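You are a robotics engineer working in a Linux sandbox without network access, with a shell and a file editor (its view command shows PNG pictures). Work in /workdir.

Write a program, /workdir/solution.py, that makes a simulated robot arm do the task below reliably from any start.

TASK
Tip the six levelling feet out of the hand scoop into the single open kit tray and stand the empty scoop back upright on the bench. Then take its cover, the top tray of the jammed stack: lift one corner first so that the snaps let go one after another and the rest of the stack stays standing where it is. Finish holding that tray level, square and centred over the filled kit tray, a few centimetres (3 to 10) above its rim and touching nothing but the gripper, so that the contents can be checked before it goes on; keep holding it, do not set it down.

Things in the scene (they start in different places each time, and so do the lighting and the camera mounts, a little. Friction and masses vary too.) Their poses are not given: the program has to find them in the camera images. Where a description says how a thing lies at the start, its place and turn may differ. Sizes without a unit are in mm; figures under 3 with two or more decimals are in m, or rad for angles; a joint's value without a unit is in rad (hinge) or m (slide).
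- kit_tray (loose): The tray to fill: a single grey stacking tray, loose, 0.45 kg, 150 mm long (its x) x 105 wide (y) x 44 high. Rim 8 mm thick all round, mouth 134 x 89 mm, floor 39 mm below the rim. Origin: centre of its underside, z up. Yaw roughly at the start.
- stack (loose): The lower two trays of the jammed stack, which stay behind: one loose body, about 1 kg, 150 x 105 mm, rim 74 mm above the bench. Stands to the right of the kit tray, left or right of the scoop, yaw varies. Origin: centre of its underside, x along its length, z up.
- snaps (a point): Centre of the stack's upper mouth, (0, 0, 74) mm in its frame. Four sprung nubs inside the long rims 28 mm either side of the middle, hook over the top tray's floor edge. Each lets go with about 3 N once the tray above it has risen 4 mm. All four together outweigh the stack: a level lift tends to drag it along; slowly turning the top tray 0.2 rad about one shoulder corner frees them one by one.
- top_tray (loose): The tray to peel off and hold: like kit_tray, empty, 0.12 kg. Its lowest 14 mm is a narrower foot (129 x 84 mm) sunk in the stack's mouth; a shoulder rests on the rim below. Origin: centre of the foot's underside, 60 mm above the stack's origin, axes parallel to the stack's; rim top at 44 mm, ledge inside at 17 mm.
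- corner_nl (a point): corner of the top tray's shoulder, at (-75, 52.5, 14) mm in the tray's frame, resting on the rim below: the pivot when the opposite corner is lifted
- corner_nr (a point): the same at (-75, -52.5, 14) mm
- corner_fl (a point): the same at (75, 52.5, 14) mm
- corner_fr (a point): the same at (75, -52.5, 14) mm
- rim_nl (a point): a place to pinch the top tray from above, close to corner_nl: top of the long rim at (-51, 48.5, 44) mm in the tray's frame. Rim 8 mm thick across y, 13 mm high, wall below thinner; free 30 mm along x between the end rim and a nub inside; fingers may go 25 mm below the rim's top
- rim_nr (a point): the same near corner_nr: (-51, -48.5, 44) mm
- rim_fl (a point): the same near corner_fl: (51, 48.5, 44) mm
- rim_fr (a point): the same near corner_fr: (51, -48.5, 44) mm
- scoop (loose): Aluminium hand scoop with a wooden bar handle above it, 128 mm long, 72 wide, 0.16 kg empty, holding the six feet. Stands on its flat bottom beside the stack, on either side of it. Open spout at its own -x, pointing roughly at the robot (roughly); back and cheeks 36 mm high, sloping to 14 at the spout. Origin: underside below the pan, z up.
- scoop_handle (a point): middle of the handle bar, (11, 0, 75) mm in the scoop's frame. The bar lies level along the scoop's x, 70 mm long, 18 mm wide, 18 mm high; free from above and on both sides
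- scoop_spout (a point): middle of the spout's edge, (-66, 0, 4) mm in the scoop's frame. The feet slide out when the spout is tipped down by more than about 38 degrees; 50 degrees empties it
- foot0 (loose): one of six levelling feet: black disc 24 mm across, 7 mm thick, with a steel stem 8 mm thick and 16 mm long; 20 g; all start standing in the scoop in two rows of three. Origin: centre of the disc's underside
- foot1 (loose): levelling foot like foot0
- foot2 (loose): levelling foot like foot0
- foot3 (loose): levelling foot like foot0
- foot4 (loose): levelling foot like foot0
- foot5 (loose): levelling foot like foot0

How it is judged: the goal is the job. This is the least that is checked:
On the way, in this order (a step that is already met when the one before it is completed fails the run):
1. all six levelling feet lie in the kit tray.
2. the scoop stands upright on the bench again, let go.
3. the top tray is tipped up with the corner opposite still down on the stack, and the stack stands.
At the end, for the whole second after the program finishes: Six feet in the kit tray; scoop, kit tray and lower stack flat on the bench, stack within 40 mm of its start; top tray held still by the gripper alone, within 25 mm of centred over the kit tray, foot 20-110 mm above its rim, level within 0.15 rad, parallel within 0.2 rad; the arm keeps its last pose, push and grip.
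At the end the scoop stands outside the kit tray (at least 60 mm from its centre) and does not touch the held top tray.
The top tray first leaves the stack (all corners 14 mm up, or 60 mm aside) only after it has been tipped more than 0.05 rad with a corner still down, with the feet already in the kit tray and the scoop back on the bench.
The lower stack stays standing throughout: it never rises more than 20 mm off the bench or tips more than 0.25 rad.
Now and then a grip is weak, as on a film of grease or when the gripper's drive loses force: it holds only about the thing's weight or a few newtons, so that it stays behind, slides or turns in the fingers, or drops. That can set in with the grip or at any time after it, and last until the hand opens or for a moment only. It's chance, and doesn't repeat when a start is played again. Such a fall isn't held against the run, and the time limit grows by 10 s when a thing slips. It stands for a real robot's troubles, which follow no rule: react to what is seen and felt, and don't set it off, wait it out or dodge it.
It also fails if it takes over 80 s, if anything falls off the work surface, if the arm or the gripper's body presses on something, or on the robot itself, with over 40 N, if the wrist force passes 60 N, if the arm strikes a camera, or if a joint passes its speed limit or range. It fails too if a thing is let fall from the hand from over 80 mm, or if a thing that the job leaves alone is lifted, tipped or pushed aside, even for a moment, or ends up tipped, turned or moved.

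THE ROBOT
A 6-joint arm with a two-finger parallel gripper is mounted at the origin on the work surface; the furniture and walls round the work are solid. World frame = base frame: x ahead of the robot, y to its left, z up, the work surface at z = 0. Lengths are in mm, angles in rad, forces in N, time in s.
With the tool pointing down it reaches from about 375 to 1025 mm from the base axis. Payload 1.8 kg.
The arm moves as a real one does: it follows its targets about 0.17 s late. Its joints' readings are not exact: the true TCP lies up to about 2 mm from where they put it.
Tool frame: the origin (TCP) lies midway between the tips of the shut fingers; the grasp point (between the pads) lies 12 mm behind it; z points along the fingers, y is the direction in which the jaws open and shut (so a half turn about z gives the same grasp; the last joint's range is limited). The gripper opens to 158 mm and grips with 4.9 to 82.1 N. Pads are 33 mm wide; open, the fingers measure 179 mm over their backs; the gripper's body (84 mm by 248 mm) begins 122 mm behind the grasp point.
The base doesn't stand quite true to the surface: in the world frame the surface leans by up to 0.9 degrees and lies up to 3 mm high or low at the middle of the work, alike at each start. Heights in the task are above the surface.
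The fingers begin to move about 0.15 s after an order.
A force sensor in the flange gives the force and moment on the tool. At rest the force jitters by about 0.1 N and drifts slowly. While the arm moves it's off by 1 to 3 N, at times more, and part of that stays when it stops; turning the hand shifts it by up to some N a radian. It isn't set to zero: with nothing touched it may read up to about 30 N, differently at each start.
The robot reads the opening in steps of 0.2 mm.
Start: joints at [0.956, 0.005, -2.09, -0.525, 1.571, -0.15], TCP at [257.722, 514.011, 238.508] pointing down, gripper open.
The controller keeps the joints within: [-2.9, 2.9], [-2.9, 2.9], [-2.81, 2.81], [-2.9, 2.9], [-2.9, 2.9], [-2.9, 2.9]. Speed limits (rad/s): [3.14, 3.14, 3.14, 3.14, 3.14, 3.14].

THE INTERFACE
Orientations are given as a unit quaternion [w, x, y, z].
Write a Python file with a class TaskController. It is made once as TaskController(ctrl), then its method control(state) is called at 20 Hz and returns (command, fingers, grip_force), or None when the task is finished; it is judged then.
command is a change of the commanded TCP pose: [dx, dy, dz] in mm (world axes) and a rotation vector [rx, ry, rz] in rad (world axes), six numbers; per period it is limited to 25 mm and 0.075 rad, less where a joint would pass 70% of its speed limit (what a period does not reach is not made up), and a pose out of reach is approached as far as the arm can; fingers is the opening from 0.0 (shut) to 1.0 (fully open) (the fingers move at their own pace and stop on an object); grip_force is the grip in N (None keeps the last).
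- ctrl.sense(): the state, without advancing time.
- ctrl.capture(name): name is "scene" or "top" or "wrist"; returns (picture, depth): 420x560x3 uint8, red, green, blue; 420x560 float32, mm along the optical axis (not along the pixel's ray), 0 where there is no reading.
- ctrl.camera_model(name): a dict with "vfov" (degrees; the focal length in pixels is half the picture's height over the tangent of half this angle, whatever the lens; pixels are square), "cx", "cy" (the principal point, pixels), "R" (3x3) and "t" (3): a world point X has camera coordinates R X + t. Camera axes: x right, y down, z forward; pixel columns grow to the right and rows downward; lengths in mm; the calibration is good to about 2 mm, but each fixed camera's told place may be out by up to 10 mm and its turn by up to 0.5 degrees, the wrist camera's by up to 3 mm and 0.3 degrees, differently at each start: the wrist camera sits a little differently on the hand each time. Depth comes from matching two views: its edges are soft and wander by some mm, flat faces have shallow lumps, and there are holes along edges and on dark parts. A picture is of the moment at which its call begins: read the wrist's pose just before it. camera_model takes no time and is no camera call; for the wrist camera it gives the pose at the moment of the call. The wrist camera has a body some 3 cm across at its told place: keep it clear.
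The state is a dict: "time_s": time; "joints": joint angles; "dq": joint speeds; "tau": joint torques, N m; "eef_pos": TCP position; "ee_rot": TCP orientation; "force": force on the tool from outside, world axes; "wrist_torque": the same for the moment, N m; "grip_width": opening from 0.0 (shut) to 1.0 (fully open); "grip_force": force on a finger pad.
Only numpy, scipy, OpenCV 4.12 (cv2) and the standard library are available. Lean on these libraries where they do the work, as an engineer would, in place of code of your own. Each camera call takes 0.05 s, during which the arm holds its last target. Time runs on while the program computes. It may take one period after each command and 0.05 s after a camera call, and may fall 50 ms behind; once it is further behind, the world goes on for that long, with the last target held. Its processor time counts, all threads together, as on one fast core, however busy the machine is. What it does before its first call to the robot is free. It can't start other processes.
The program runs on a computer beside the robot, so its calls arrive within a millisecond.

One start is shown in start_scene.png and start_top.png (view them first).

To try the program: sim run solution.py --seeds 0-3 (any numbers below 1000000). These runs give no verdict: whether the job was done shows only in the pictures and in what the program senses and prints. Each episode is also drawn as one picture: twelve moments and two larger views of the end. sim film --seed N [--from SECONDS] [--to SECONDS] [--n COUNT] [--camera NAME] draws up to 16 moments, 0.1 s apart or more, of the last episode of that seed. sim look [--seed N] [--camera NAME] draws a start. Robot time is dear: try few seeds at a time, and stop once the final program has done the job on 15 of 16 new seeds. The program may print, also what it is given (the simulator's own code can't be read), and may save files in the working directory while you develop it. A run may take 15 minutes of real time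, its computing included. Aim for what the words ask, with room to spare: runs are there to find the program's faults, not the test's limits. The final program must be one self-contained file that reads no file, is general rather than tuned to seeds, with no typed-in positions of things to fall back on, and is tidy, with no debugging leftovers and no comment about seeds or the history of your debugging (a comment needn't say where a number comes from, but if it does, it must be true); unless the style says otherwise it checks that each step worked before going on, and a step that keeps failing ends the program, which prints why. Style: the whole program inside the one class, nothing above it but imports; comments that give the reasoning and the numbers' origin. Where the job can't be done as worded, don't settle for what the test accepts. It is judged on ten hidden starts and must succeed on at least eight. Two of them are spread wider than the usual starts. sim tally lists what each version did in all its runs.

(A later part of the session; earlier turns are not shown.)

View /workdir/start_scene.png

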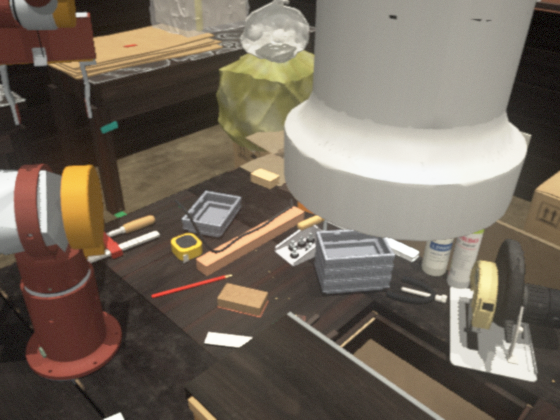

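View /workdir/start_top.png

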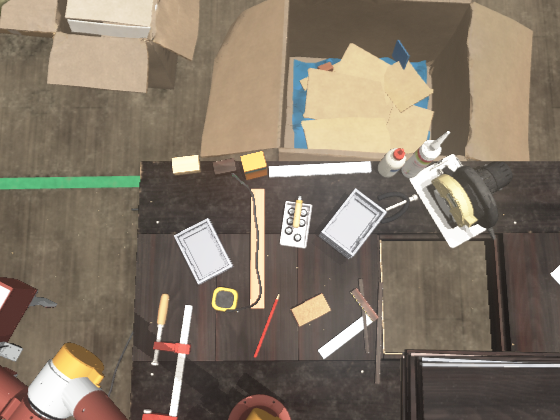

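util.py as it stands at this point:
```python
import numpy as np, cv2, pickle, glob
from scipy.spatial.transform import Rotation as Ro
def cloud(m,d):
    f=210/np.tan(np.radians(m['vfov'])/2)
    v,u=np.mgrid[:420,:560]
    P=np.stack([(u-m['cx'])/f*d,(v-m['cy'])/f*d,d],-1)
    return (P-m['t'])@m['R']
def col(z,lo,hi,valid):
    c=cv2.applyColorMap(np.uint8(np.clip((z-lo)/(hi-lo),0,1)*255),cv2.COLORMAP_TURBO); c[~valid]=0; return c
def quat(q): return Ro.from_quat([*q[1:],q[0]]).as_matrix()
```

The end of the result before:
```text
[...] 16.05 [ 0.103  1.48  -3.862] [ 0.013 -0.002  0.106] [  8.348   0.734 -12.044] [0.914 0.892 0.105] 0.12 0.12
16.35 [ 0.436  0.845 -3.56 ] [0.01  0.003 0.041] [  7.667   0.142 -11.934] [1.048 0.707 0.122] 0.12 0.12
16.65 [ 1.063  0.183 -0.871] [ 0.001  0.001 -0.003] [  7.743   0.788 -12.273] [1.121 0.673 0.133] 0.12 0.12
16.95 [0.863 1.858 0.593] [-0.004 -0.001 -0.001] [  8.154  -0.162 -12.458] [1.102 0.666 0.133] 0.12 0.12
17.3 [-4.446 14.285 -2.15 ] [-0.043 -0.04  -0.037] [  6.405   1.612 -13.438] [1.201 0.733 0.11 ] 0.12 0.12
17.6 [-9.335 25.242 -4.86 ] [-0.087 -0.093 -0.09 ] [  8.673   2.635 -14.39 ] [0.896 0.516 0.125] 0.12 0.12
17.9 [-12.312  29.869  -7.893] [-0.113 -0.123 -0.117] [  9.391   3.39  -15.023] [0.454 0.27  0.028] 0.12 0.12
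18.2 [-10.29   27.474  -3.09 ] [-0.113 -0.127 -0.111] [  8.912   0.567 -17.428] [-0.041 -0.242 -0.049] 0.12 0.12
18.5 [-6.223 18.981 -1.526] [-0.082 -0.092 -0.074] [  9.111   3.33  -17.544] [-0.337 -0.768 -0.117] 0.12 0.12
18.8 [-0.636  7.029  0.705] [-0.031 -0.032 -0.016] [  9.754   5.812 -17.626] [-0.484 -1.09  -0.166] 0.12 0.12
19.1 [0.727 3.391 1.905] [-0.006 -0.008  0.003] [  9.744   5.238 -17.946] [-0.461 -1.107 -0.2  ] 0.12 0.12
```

```bash
cd /workdir; python3 -c "import matplotlib; print(matplotlib.__version__)"; cat > geo.py <<'E'
from util import *
log,sh=pickle.load(open('d/p1.pkl','rb'))
def sc(pts,ix,iy,xr,yr,s=5,colr=None):
    W,H=int((xr[1]-xr[0])*s),int((yr[1]-yr[0])*s);im=np.full((H,W,3),255,np.uint8)
    for x in range(int(np.ceil(xr[0]/10))*10,int(xr[1]),10):
        cv2.line(im,(int((x-xr[0])*s),0),(int((x-xr[0])*s),H),(220,220,220) if x else (150,150,150)); cv2.putText(im,str(x),(int((x-xr[0])*s),10),0,.33,(0,0,0))
    for y in range(int(np.ceil(yr[0]/10))*10,int(yr[1]),10):
        cv2.line(im,(0,int((yr[1]-y)*s)),(W,int((yr[1]-y)*s)),(220,220,220) if y else (150,150,150)); cv2.putText(im,str(y),(0,int((yr[1]-y)*s)),0,.33,(0,0,0))
    for i,p in enumerate(pts):
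        cv2.circle(im,(int((p[ix]-xr[0])*s),int((yr[1]-p[iy])*s)),1 if colr is None else 2,(200,0,0) if colr is None else tuple(int(c) for c in colr[i]),-1)
    return im
if __name__=='__main__':
  t,st,m,im,d=sh[1]
  P=(cloud(m,d)-st['eef_pos'])@quat(st['ee_rot'])
  g=np.hypot(*np.gradient(d))
  k=(d>0)&(P[...,2]<15)&(g<4)&(P[...,1]>0)
  pts=P[k]*[1,1,-1];c=im[k][:,::-1]
  a=np.hstack([sc(pts,0,2,(-50,50),(-15,125),colr=c),sc(pts,1,2,(50,150),(-15,125),colr=c)])
  z=lambda i,v,u,h,w,f:cv2.resize(sh[i][3][v:v+h,u:u+w,::-1],None,fx=f,fy=f,interpolation=cv2.INTER_CUBIC)
  b=np.hstack([z(4,105,215,160,160,3.125),z(4,105,110,160,160,3.125)])
  c=np.hstack([z(1,200,90,125,125,4),z(1,40,435,125,125,4)])
  cv2.imwrite('m.png',np.vstack([a,b,c]))
E
python3 geo.py
```

View /workdir/m.png

```text
Traceback (most recent call last):
  File "<string>", line 1, in <module>
    import matplotlib; print(matplotlib.__version__)
    ^^^^^^^^^^^^^^^^^
ModuleNotFoundError: No module named 'matplotlib'
```

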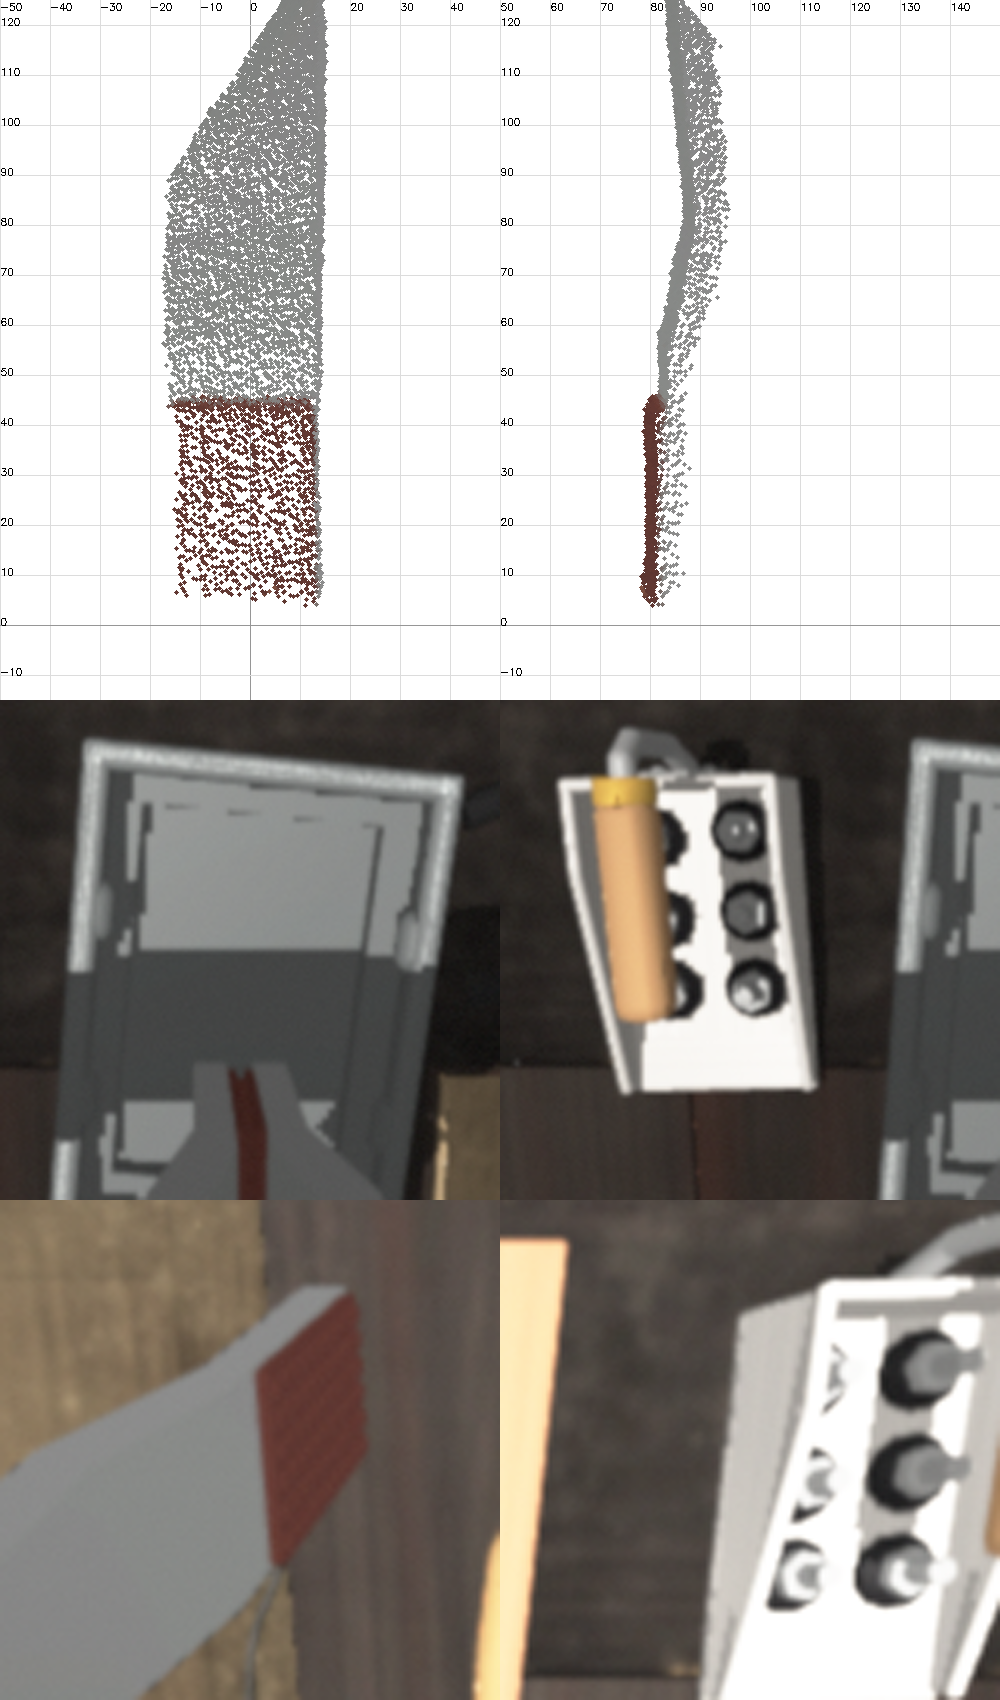

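```bash
cd /workdir; cat > geo2.py <<'E'
from geo import *
ims=[]
def pts(i,c,r,gm=3):
    t,st,m,im,d=sh[i];P=cloud(m,d);g=np.hypot(*np.gradient(d))
    k=(d>0)&(g<gm)&(np.abs(P[...,0]-c[0])<r[0])&(np.abs(P[...,1]-c[1])<r[1])&(P[...,2]<115)
    return P[k]-[*c,0],im[k][:,::-1]
c=(566,-116)
a=[pts(i,c,(100,48),4) for i in (3,4,5)]
p=np.vstack([x[0] for x in a]);cc=np.vstack([x[1] for x in a])//4*3
o=np.argsort(p[:,2]);p=p[o];cc=cc[o]
hc=col(p[:,2][None],0,95,np.ones((1,len(p)),bool))[0]
A=np.vstack([sc(p,0,1,(-90,100),(-50,50),4,hc),sc(p,0,2,(-90,100),(-10,100),4,cc),sc(p,1,2,(-90,100),(-10,100),4,cc)])
p,cc=pts(5,(564,-250),(110,80),4)
from scipy.optimize import least_squares
r=p[p[:,2]>100];(cx,cy),wh,an=cv2.minAreaRect(r[:,:2].astype('f4'));print(cx,cy,wh,an)
an=np.radians(an if wh[0]>wh[1] else an-90)
p=(p-[cx,cy,0])@Ro.from_euler('z',an).as_matrix()
hc=col(p[:,2][None],50,115,np.ones((1,len(p)),bool))[0]
B=np.vstack([sc(p,0,1,(-90,100),(-70,70),4,hc),sc(p[abs(p[:,1])<20],0,2,(-90,100),(30,120),4),sc(p[abs(p[:,0])<15],1,2,(-90,100),(30,120),4)])
cv2.imwrite('m.png',np.hstack([A,B]))
t,st,m,im,d=sh[0];P=cloud(m,d)[d>0]
for y in range(-300,-560,-20):
    print(y,[int(P[(abs(P[:,0]-x)<10)&(abs(P[:,1]-y)<10),2].max(initial=0)) for x in range(480,800,20)])
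E
python3 geo2.py
```

View /workdir/m.png

```text
-8.815093994140625 -1.6393203735351562 (103.37553405761719, 145.97073364257812) 83.84896850585938
-300 [96, 108, 107, 109, 109, 111, 108, 108, 103, 54, 14, 28, 25, 0, 0, 0]
-320 [26, 47, 50, 49, 73, 80, 80, 93, 74, 27, 12, 21, 19, 0, 0, 0]
-340 [0, 0, 10, 15, 25, 12, 20, 26, 33, 20, 117, 151, 151, 0, 0, 0]
-360 [0, 0, 13, 12, 24, 19, 17, 25, 22, 14, 133, 179, 175, 117, 0, 0]
-380 [0, 0, 10, 13, 24, 25, 17, 21, 23, 14, 127, 168, 156, 125, 0, 0]
-400 [0, 0, 11, 15, 17, 26, 25, 26, 19, 15, 222, 224, 203, 0, 0, 0]
-420 [0, 0, 8, 12, 14, 16, 23, 23, 17, 16, 237, 278, 229, 179, 0, 0]
-440 [0, 0, 10, 15, 17, 15, 14, 25, 18, 18, 226, 292, 247, 185, 0, 0]
-460 [0, 0, 13, 17, 16, 16, 14, 12, 14, 17, 34, 208, 231, 155, 132, 70]
-480 [0, 0, 14, 15, 16, 18, 93, 148, 143, 114, 19, 54, 38, 178, 127, 76]
-500 [0, 0, 14, 15, 16, 160, 162, 160, 181, 166, 50, 23, 28, 0, 0, 31]
-520 [0, 10, 13, 136, 158, 162, 164, 220, 217, 205, 155, 38, 33, 0, 67, 50]
-540 [9, 15, 141, 144, 209, 220, 223, 222, 217, 202, 163, 42, 22, 10, 0, 50]
```

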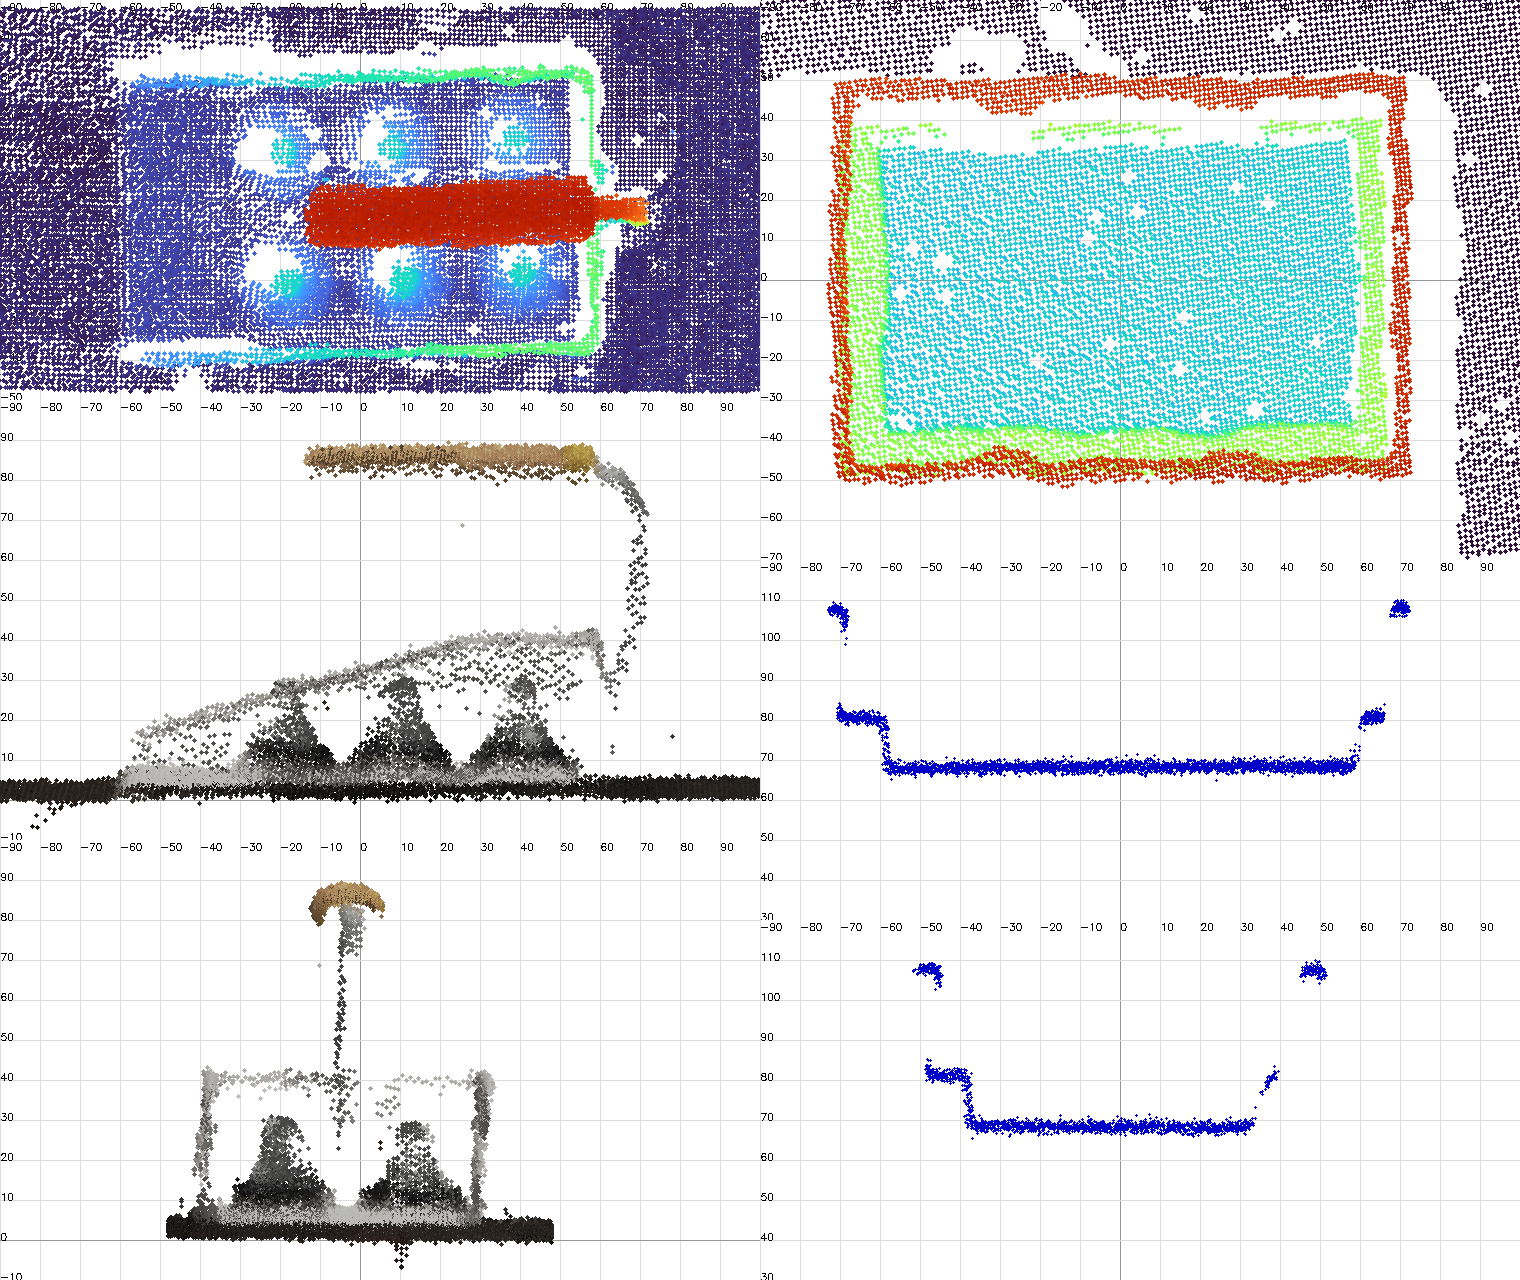

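```bash
cd /workdir; cat > solution.py <<'E'
import cv2
import numpy as np
from scipy.optimize import least_squares
from scipy.spatial.transform import Rotation


class TaskController:
    class Failed(Exception):
        """A step cannot be done; the program ends and prints why."""

    class Slipped(Exception):
        """The held thing is no longer where it was taken."""

    DT = 0.05
    STROKE = 158.0
    DOWN = np.diag([1.0, -1.0, -1.0, 1.0])
    CELL = 3.0
    MAP_LO = np.array([270.0, -560.0])
    MAP_SHAPE = (180, 330)
    RIM = 44.0
    SEAT = 60.0
    SPOUT = np.array([-66.0, 0.0, 4.0])

    def __init__(self, ctrl):
        self.ctrl = ctrl
        self.state = None
        self.target = None
        self.opening = self.STROKE
        self.grip = 30.0
        self.bench = np.zeros(3)
        self.held = None
        self.steps = self.job()

    def control(self, state):
        self.state = state
        if self.target is None:
            self.target = self.tool()
        try:
            return next(self.steps, None)
        except self.Failed as why:
            self.say(f"stopped: {why}")
            return None

    def say(self, text):
        print(f"{self.state['time_s']:5.1f} s  {text}")

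    # ---- poses

    @staticmethod
    def pose(p=(0, 0, 0), yaw=0.0, pitch=0.0, roll=0.0):
        T = np.eye(4)
        T[:3, :3] = Rotation.from_euler("ZYX", [yaw, pitch, roll]).as_matrix()
        T[:3, 3] = p
        return T

    @staticmethod
    def turn(rotvec, about):
        T = np.eye(4)
        T[:3, :3] = Rotation.from_rotvec(rotvec).as_matrix()
        T[:3, 3] = about - T[:3, :3] @ about
        return T

    @staticmethod
    def at_height(T, z):
        T = T.copy()
        T[2, 3] = z
        return T

    def raised(self, T, dz):
        return self.at_height(T, T[2, 3] + dz)

    @staticmethod
    def local(T, points):
        return (points - T[:3, 3]) @ T[:3, :3]

    @staticmethod
    def world(T, points):
        return np.asarray(points, float) @ T[:3, :3].T + T[:3, 3]

    @staticmethod
    def yaw(T):
        return np.arctan2(T[1, 0], T[0, 0])

    @staticmethod
    def tilt(T):
        return np.arccos(np.clip(T[2, 2], -1, 1))

    @staticmethod
    def wrap(angle, period=2 * np.pi):
        return (angle + period / 2) % period - period / 2

    @staticmethod
    def apart(A, B):
        return (np.linalg.norm(A[:3, 3] - B[:3, 3]),
                Rotation.from_matrix(A[:3, :3].T @ B[:3, :3]).magnitude())

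    def tool(self):
        state = self.ctrl.sense()
        T = np.eye(4)
        T[:3, :3] = Rotation.from_quat(np.roll(state["ee_rot"], -1)).as_matrix()
        T[:3, 3] = state["eef_pos"]
        return T

    def bench_z(self, p):
        return p[..., :2] @ self.bench[:2] + self.bench[2]

    def on_bench(self, xy, yaw, height=0.0):
        xy = np.asarray(xy, float)[:2]
        lean = self.turn([self.bench[1], -self.bench[0], 0], np.zeros(3))
        return self.pose([*xy, self.bench_z(xy) + height]) @ lean @ self.pose(yaw=yaw)

    # ---- arm

    @staticmethod
    def joints(T):
        base, side, upper, fore, link, hand = 304.1, 86.23, 451.74, 423.04, 199.95, 305.29
        w = T[:3, 3] - hand * T[:3, 2]
        q1 = np.arctan2(w[1], w[0]) - np.arcsin(min(1.0, side / np.hypot(w[0], w[1])))
        flange = np.array([[0, -1, 0], [0, 0, -1], [1, 0, 0]])
        rest = Rotation.from_euler("z", -q1) * Rotation.from_matrix(T[:3, :3] @ flange.T)
        pitch, q5, q6 = rest.as_euler("YZY")
        r = w[0] * np.cos(q1) + w[1] * np.sin(q1) - link * np.sin(pitch)
        z = w[2] - base - link * np.cos(pitch)
        bend = np.arccos(np.clip((r * r + z * z - upper ** 2 - fore ** 2) / (2 * upper * fore), -1, 1))
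        q2 = np.arctan2(r, z) - np.arctan2(fore * np.sin(bend), upper + fore * np.cos(bend))
        return np.array([q1, q2, -bend, pitch - q2 - bend, q5, -q6]), z + base

    def comfortable(self, T):
        q, wrist_z = self.joints(T)
        return -2.62 < q[2] < -0.4 and abs(q[3]) < 2.6 and 0.4 < q[4] < 2.74 and abs(q[5]) < 2.7 and wrist_z > 220

    def command(self, T=None):
        step = np.zeros(6)
        if T is not None:
            step[:3] = T[:3, 3] - self.target[:3, 3]
            step[3:] = Rotation.from_matrix(T[:3, :3] @ self.target[:3, :3].T).as_rotvec()
            self.target = T
        return step, self.opening / self.STROKE, self.grip

    def width(self):
        return self.state["grip_width"] * self.STROKE

    def tick(self, T=None):
        yield self.command(T)
        if self.held and self.width() < self.held["width"] - 6:
            raise self.Slipped(f"the {self.held['kind']} left the fingers")

    def wait(self, seconds):
        for _ in range(round(seconds / self.DT)):
            yield from self.tick()

    def glide(self, path, speed=380.0, spin=1.2, accel=1100.0, until=None):
        poses = [path(s) for s in np.linspace(0, 1, 7)]
        length, angle = 6 * np.max([self.apart(a, b) for a, b in zip(poses, poses[1:])], axis=0)
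        swing = 6 * np.abs(np.diff([self.joints(T)[0] for T in poses], axis=0)).max()
        seconds = np.pi * max(length / speed / 2, angle / spin / 2, swing / 1.8 / 2,
                              np.sqrt(length / accel / 2), np.sqrt(angle / 4.0 / 2))
        n = max(2, int(np.ceil(seconds / self.DT)))
        for i in range(1, n + 1):
            yield from self.tick(path((1 - np.cos(np.pi * i / n)) / 2))
            if until and until():
                return True
        return False

    def move(self, goal, about=(0, 0, 0), **pace):
        def numbers(T):
            p = self.world(T, about)
            yaw, pitch, roll = Rotation.from_matrix((T @ self.DOWN)[:3, :3]).as_euler("ZYX")
            q1 = self.joints(T)[0][0]
            return np.array([*p, q1 + self.wrap(yaw - q1), pitch, roll])

        a, b = numbers(self.target), numbers(goal)
        back = self.DOWN @ self.pose(-np.asarray(about, float))

        def path(s):
            v = a + s * (b - a)
            return self.pose(v[:3], *v[3:]) @ back

        return (yield from self.glide(path, **pace))

    def settle(self):
        yield from self.wait(0.25)
        for _ in range(12):
            if np.abs(self.state["dq"]).max() < 0.015:
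                break
            yield from self.tick()

    def pushes_back(self, newtons):
        rest = self.state["force"].copy()
        return lambda: np.linalg.norm(self.state["force"] - rest) > newtons

    def fingers(self, opening):
        self.held = None
        self.opening = opening
        yield from self.wait(0.2)
        for _ in range(30):
            if abs(self.width() - opening) < 3:
                break
            yield from self.tick()

    def squeeze(self, force):
        self.opening, self.grip = 0.0, force
        yield from self.wait(0.3)
        widths = []
        for _ in range(30):
            yield from self.tick()
            widths.append(self.width())
            if len(widths) > 3 and abs(widths[-4] - widths[-1]) < 0.3:
                break
        return widths[-1]

    # ---- seeing

    def shoot(self, name):
        tool, cam = self.tool(), self.ctrl.camera_model(name)
        picture, depth = self.ctrl.capture(name)
        focal = depth.shape[0] / 2 / np.tan(np.radians(cam["vfov"]) / 2)
        v, u = np.indices(depth.shape, np.float32)
        rays = np.dstack([(u - cam["cx"]) / focal * depth, (v - cam["cy"]) / focal * depth, depth])
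        points = (rays - cam["t"]) @ np.asarray(cam["R"])
        good = depth > 0
        if name == "wrist":
            good &= np.hypot(*np.gradient(depth)) < 5
            x, y, z = np.moveaxis(self.local(tool, points), -1, 0)
            finger = (np.abs(x) < 24) & (z < 5) & (np.abs(np.abs(y) - self.width() / 2 - 8) < 11)
            good &= ~finger & (z > -55)
        return dict(points=points[good], colours=picture[good], tool=tool)

    def fit_bench(self, points):
        p = points[np.abs(points[:, 2]) < 25][::15]
        A = np.column_stack([p[:, :2], np.ones(len(p))])
        start = [0, 0, np.median(p[:, 2])]
        return least_squares(lambda c: A @ c - p[:, 2], start, jac=lambda c: A, loss="cauchy",
                             f_scale=1.5, x_scale=[0.01, 0.01, 3]).x

    def height_map(self, points, bench):
        cell = np.floor((points[:, :2] - self.MAP_LO) / self.CELL + 0.5).astype(int)
        inside = ((cell >= 0) & (cell < self.MAP_SHAPE)).all(1)
        heights = np.full(self.MAP_SHAPE, -np.inf)
        np.maximum.at(heights, tuple(cell[inside].T), (points[:, 2] - points[:, :2] @ bench[:2] - bench[2])[inside])
        return heights

    def match(self, heights, kind, near=None, reach=35.0):
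        half = 33
        gx, gy = (np.indices((2 * half + 1,) * 2) - half) * self.CELL
        lo, hi = np.zeros(2, int), np.array(self.MAP_SHAPE)
        yaws = np.radians(np.arange(-90, 90, 6))
        if near is not None:
            centre = np.round((near[:2, 3] - self.MAP_LO) / self.CELL).astype(int)
            span = half + int(reach / self.CELL)
            lo, hi = np.maximum(centre - span, lo), np.minimum(centre + span + 1, hi)
            yaws = self.yaw(near) + np.radians(np.arange(-12, 13, 4))
        heights = heights[lo[0]:hi[0], lo[1]:hi[1]]
        seen = np.isfinite(heights)
        bands = {"kit": [(18, 55), (-5, 20), (-15, 18)], "stack": [(85, 118), (55, 85), (-400, 60)],
                 "scoop": [(58, 95), (2, 48), (-400, 45)]}[kind]
        votes = [np.where(seen, (heights > a) & (heights < b), 0.5).astype(np.float32) for a, b in bands]
        best = (-1.0, None)
        for yaw in yaws:
            x = gx * np.cos(yaw) + gy * np.sin(yaw)
            y = gy * np.cos(yaw) - gx * np.sin(yaw)
            if kind == "scoop":
                edge = np.maximum(np.abs(x - 16) - 35, np.abs(y) - 9)
                zones = [edge < -1, (edge > 8) & (np.abs(x - 4) < 46) & (np.abs(y) < 36), (edge > 12) & (edge < 24)]
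            else:
                edge = np.maximum(np.abs(x) - 75, np.abs(y) - 52.5)
                zones = [np.abs(edge + 4) < 3.5, edge < -18, (edge > 9) & (edge < 16)]
            score = np.prod([cv2.filter2D(v, -1, np.float32(z / z.sum()), borderType=cv2.BORDER_CONSTANT)
                             for v, z in zip(votes, zones)], axis=0)
            cell = np.unravel_index(score.argmax(), score.shape)
            if score[cell] > best[0]:
                best = (score[cell], (self.MAP_LO + (lo + cell) * self.CELL, yaw))
        xy, yaw = best[1]
        return self.on_bench(xy, yaw, self.SEAT if kind == "stack" else 0.0), best[0]

    @staticmethod
    def box(x, y, z, xs, ys, zs):
        return np.sqrt((x - np.clip(x, *xs)) ** 2 + (y - np.clip(y, *ys)) ** 2 + (z - np.clip(z, *zs)) ** 2)

    def distance(self, kind, p):
        x, y, z = p[:, 0], np.abs(p[:, 1]), p[:, 2]
        if kind == "scoop":
            cheek = np.minimum(38.0, 14 + (x + 66) * 24 / 86)
            bar = np.hypot(x - np.clip(x, -19, 51), np.hypot(y, z - 75) - 9)
            return np.min([bar,
                           self.box(x, y, z, (-66, 51), (0, 35), (4, 4)),
                           self.box(x, y, z, (-66, 51), (35, 35), (0, cheek)),
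                           self.box(x, y, z, (51, 51), (0, 35), (0, 38)),
                           self.box(x, y, z, (51, 65), (0, 3), (70, 79))], axis=0)
        edge = np.maximum(np.abs(x) - 75, y - 52.5)
        profile = [((-7, -1), (44, 44)), ((-8, -8), (31, 44)), ((0, 0), (14, 44)),
                   ((-15.5, -4), (17, 17)), ((-15.5, -15.5), (5, 17)), ((-60, -15.5), (5, 5))]
        return np.min([np.hypot(edge - np.clip(edge, *e), z - np.clip(z, *h)) for e, h in profile], axis=0)

    def fit(self, kind, points, guess, scales=(4.0, 1.5), count=1200):
        T = guess
        for scale in scales:
            p = self.local(T, points)
            p = p[(np.abs(p) < [110, 90, 120]).all(1)]
            p = p[self.distance(kind, p) < 4 * scale]
            if len(p) < 100:
                return T, 0
            p = p[::1 + len(p) // count]

            def change(v):
                return self.pose(v[:3], *(v[3:] / 60))

            v = least_squares(lambda v: self.distance(kind, self.local(change(v), p)), np.zeros(6),
                              loss="cauchy", f_scale=scale, max_nfev=12, ftol=1e-4, x_scale=scale).x
            T = T @ change(v)
        p = self.local(T, points)
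        p = p[(np.abs(p) < [110, 90, 120]).all(1)]
        return T, int((self.distance(kind, p) < 2).sum())

    def survey(self):
        points = self.shoot("top")["points"]
        points = points[(points[:, 0] > self.MAP_LO[0]) & (np.abs(points[:, 1]) < 560)]
        self.top_bench = self.bench = self.fit_bench(points)
        self.relief = self.height_map(points, self.bench)
        self.tall = points[(points[:, 2] > 130) & (points[:, 2] < 340) & (points[:, 1] < 350)]
        found = {}
        for kind in ("kit", "scoop", "stack"):
            found[kind], score = self.match(self.relief, kind)
            self.say(f"{kind} {found[kind][:3, 3].round()} {self.yaw(found[kind]):.2f} {score:.2f}")
            if score < 0.3:
                raise self.Failed(f"the top camera does not show the {kind}")
        return found["kit"], found["scoop"], found["stack"]

    def view(self, xy, z, yaw=0.0):
        self.opening = self.STROKE
        goal = self.pose([*xy[:2], z], yaw) @ self.pose([-35, 0, 0]) @ self.DOWN
        if self.target[2, 3] < 150:
            yield from self.move(self.at_height(self.target, 160))
        yield from self.move(goal)
        yield from self.settle()
        return self.shoot("wrist")

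    def locate(self, kind, guess):
        shot = yield from self.view(guess[:3, 3], 175.0)
        points = shot["points"]
        self.bench = self.fit_bench(points)
        T, score = self.match(self.height_map(points, self.bench), kind, guess)
        above = points[points[:, 2] > self.bench_z(points) + (3 if kind == "kit" else 2.5)]
        T, support = self.fit(kind, above, T)
        self.say(f"{kind} {T[:3, 3].round(1)} {self.yaw(T):.3f} tilt {self.tilt(T):.3f} h {T[2,3]-self.bench_z(T[:3,3]):.1f} {score:.2f} {support}")
        if score < 0.25 or support < 1000:
            raise self.Failed(f"the wrist camera does not show the {kind}")
        return T

    def in_hand(self):
        shot = self.shoot("wrist")
        held = self.held
        T, support = self.fit(held["kind"], shot["points"], shot["tool"] @ held["pose"])
        now = np.linalg.inv(shot["tool"]) @ T
        shift, angle = self.apart(now, held["pose"])
        self.say(f"in hand {held['kind']} {shift:.1f} {angle:.3f} {support} w {self.width():.1f} f {self.state['grip_force']:.1f}")
        if shift > 8 or angle > 0.1:
            raise self.Slipped("moved in the fingers")
        return now

    def clearance(self, tool):
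        x, y, z = self.local(tool, self.tall).T
        return min(self.box(x, y, z, (-42, 42), (-124, 124), (-300, -134)).min(initial=999),
                   self.box(x, y, z, (55, 95), (-30, 10), (-247, -207)).min(initial=999))

    def carry_height(self, a, b):
        mask = np.zeros(self.MAP_SHAPE, np.uint8)
        ends = [tuple(int(c) for c in ((T[:2, 3] - self.MAP_LO) / self.CELL)[::-1]) for T in (a, b)]
        cv2.line(mask, *ends, 1, int(2 * 85 / self.CELL))
        return

    # ---- the job

    def take(self, kind, T, grasp, opening, size):
        goal = T @ grasp
        self.say(f"clearance {self.clearance(goal):.0f}")
        self.opening = opening
        yield from self.move(goal @ self.pose([0, 0, -55]))
        yield from self.fingers(opening)
        if (yield from self.move(goal, speed=130, until=self.pushes_back(12))):
            raise self.Slipped("the fingers met something")
        yield from self.settle()
        width = yield from self.squeeze(50.0)
        self.say(f"width {width:.1f}")
        self.held = dict(kind=kind, width=width, pose=np.linalg.inv(grasp))
        self.held["pose"] = self.in_hand()

    def pouring_yaw(self, kit, hold):
        best = (np.inf, None)
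        for yaw in self.yaw(kit) + np.radians(np.arange(0, 360, 10)):
            if all(self.comfortable(self.pouring(kit, yaw, a) @ hold) for a in (0, 0.5, 1.05)):
                cost = np.sin(yaw - self.yaw(kit)) ** 2 + 0.25 * abs(self.wrap(yaw))
                best = min(best, (cost, yaw))
        return best[1]

    def pouring(self, kit, yaw, angle):
        over = self.pose(self.world(kit, [0, 0, self.RIM + 12]), yaw)
        return over @ self.pose([15, 0, 0], pitch=-angle) @ self.pose(-self.SPOUT)

    def job(self):
        kit, scoop, stack = self.survey()
        kit = yield from self.locate("kit", kit)
        scoop = yield from self.locate("scoop", scoop)
        home = self.on_bench(scoop[:2, 3], self.yaw(scoop))
        yield from self.take("scoop", home, self.pose([9, 0, 50]) @ self.DOWN, 44.0, 18.0)
        hold = np.linalg.inv(self.held["pose"])
        z = 130 if stack[1, 3] > scoop[1, 3] else 75
        yield from self.move(self.raised(self.target, 12), accel=400)
        yield from self.settle()
        self.in_hand()
        yield from self.move(self.raised(home, z) @ hold, accel=600)
        yaw = self.pouring_yaw(kit, hold)
        self.say(f"pour yaw {yaw:.2f}")
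        spout = self.world(self.held["pose"], self.SPOUT)
        level = self.pouring(kit, yaw, 0)
        yield from self.move(self.at_height(level, z) @ hold, accel=600)
        yield from self.move(self.pouring(kit, yaw, 0.45) @ hold, about=spout, accel=600)
        self.in_hand()
        yield from self.move(self.pouring(kit, yaw, 1.02) @ hold, about=spout, spin=0.4)
        yield from self.wait(0.8)
        self.in_hand()
        yield from self.move(self.at_height(level, z) @ hold, about=spout)
        yield from self.move(self.raised(home, z) @ hold, accel=800)
        self.in_hand()
        yield from self.move(self.raised(home, 8) @ hold, accel=800)
        yield from self.settle()
        yield from self.move(self.raised(home, -3) @ hold, speed=20, until=self.pushes_back(4))
        yield from self.wait(0.2)
        yield from self.fingers(44.0)
        yield from self.locate("scoop", home)
        yield from self.locate("kit", kit)
        top = yield from self.locate("stack", stack)
        yield from self.take("tray", top, self.pose([0, 0, 23]) @ self.DOWN, 130.0, 105.0)
        top = self.target @ self.held["pose"]
        start = self.target
        pivot = self.world(top, [-75, 52.5, 14])
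        axis = top[:3, :3] @ np.array([-np.sin(0.45), -np.cos(0.45), 0])
        self.say("peel")
        yield from self.glide(lambda s: self.turn(0.22 * s * axis, pivot) @ start, spin=0.11)
        yield from self.settle()
        self.in_hand()
        yield from self.move(self.raised(self.target, 35), speed=60)
        self.in_hand()
        hold = np.linalg.inv(self.held["pose"])
        yaw = self.wrap(self.yaw(kit) - self.yaw(top), np.pi) + self.yaw(top)
        goal = self.on_bench(kit[:2, 3], yaw, self.RIM + 55)
        yield from self.move(self.at_height(goal, 115) @ hold, accel=700)
        yield from self.move(goal @ hold)
        yield from self.settle()
        self.in_hand()
        self.shoot("top")
        self.say("done")
E
cat > devtail.py <<'E'

import pickle, time
_Base=TaskController
class Rec:
    def __init__(s,c): s.c=c; s.shots=[]
    def sense(s): return s.c.sense()
    def camera_model(s,n): return s.c.camera_model(n)
    def capture(s,n):
        st=s.c.sense(); m=s.c.camera_model(n); r=s.c.capture(n); s.shots.append((n,st,m,r[0],r[1])); return r
class TaskController(_Base):
    def __init__(s,c):
        s.rec=Rec(c); s.log=[]; super().__init__(s.rec)
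    def inject(s,r): return r
    def control(s,st):
        try: r=super().control(st)
        except Exception:
            import traceback; print(traceback.format_exc()); r=None
        s.log.append((st,s.target.copy(),s.opening))
        if r is None or st['time_s']>79.3 and not hasattr(s,'dumped'):
            s.dumped=1
            n=f'/workdir/d/r{int(time.time()*10)%10**7}.pkl'; pickle.dump((s.log,s.rec.shots),open(n,'wb')); print(n)
        return r if r is None else s.inject(r)
E
cat > off.py <<'E'
from util import *
import time
from solution import TaskController as TC
np.set_printoptions(precision=3,suppress=True,linewidth=160)
class Fake:
    def set(s,sh): s.s=sh
    def sense(s): return s.s[1]
    def camera_model(s,n): return s.s[2]
    def capture(s,n): return s.s[3],s.s[4]
F=Fake();c=TC(F)
def use(sh): F.set(sh); c.state=sh[1]
if __name__=='__main__':
    log,sh=pickle.load(open('d/p1.pkl','rb'))
    use(sh[0]);t=time.process_time();kit,scoop,stack=c.survey();print(time.process_time()-t)
    for l in log[::60]:
        use((0,l[0]));print(c.joints(c.tool())[0]-l[0]['joints'],c.joints(c.tool())[1])
    def view(*a):
        return c.shoot('wrist'); yield
    c.view=view
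    for i,k,g in [(1,'kit',kit),(2,'kit',kit),(3,'scoop',scoop),(4,'scoop',scoop),(5,'scoop',scoop),(4,'stack',stack),(5,'stack',stack)]:
        use(sh[i]);t=time.process_time();list(c.locate(k,g));print(time.process_time()-t,c.bench)
    hold=c.pose([9,0,50])@c.DOWN
    for xy in [(430,150),(480,260),(600,170),(620,260)]:
        print(xy,[round(np.degrees(c.wrap(c.pouring_yaw(c.pose([*xy,0],np.radians(a)),hold)))) for a in range(0,180,15)])
E
OMP_NUM_THREADS=1 python3 off.py
```

```text
  0.0 s  kit [465. 157.  -0.] 1.36 0.88
  0.0 s  scoop [ 585. -119.    5.] 0.00 0.73
  0.0 s  stack [ 564. -254.   67.] -0.10 0.62
1.3246695590000002
[-0. -0.  0.  0. -0. -0.] 543.7203575833058
[ 0. -0. -0.  0.  0. -0.] 426.0853583106135
[0. 0. 0. 0. 0. 0.] 457.36608800625913
[-0. -0. -0. -0.  0. -0.] 557.4331546644057
[ 0.  0.  0. -0.  0.  0.] 316.3632207334432
[ 0.  0.  0. -0. -0. -0.] 332.65940542683404
[-0. -0. -0.  0.  0. -0.] 636.4987277368235
  2.2 s  kit [456.8 156.6  -2. ] 1.348 tilt 0.010 h -0.4 0.76 8424
0.10015075899999992 [ 0.005 -0.009 -2.42 ]
  3.7 s  kit [457.2 156.5  -2.3] 1.339 tilt 0.011 h -0.3 0.58 10270
0.08787783800000004 [ 0.005 -0.008 -2.863]
  5.8 s  scoop [ 574.1 -119.3    2.6] 0.026 tilt 0.015 h 0.1 0.86 3305
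0.08392124100000009 [ 0.004 -0.008 -0.949]
  7.4 s  scoop [ 573.6 -120.7    3.2] 0.025 tilt 0.023 h 0.0 0.54 4142
0.08769770600000015 [ 0.006 -0.009 -1.263]
  8.8 s  scoop [ 572.9 -120.3    3.2] 0.025 tilt 0.023 h 0.1 0.78 2065
0.08541353099999993 [ 0.005 -0.009 -0.937]
  7.4 s  stack [ 555.6 -253.4   63.7] -0.095 tilt 0.010 h 59.3 0.54 12265
0.09227148800000018 [ 0.006 -0.009 -1.263]
  8.8 s  stack [ 555.2 -252.3   63.5] -0.115 tilt 0.009 h 59.3 0.70 9211
0.09764687400000005 [ 0.005 -0.009 -0.937]
(430, 150) [-60, -55, -100, -105, -100, 85, -80, -65, -60, -55, -60, -55]
(480, 260) [-40, -35, 80, 85, 80, 85, -80, -65, -50, -35, -40, -35]
(600, 170) [-50, 65, 70, 65, 70, 65, -80, -65, -50, -55, -50, -55]
(620, 260) [-40, -45, 70, 75, 70, 75, -80, -65, -50, -45, -40, -45]
```

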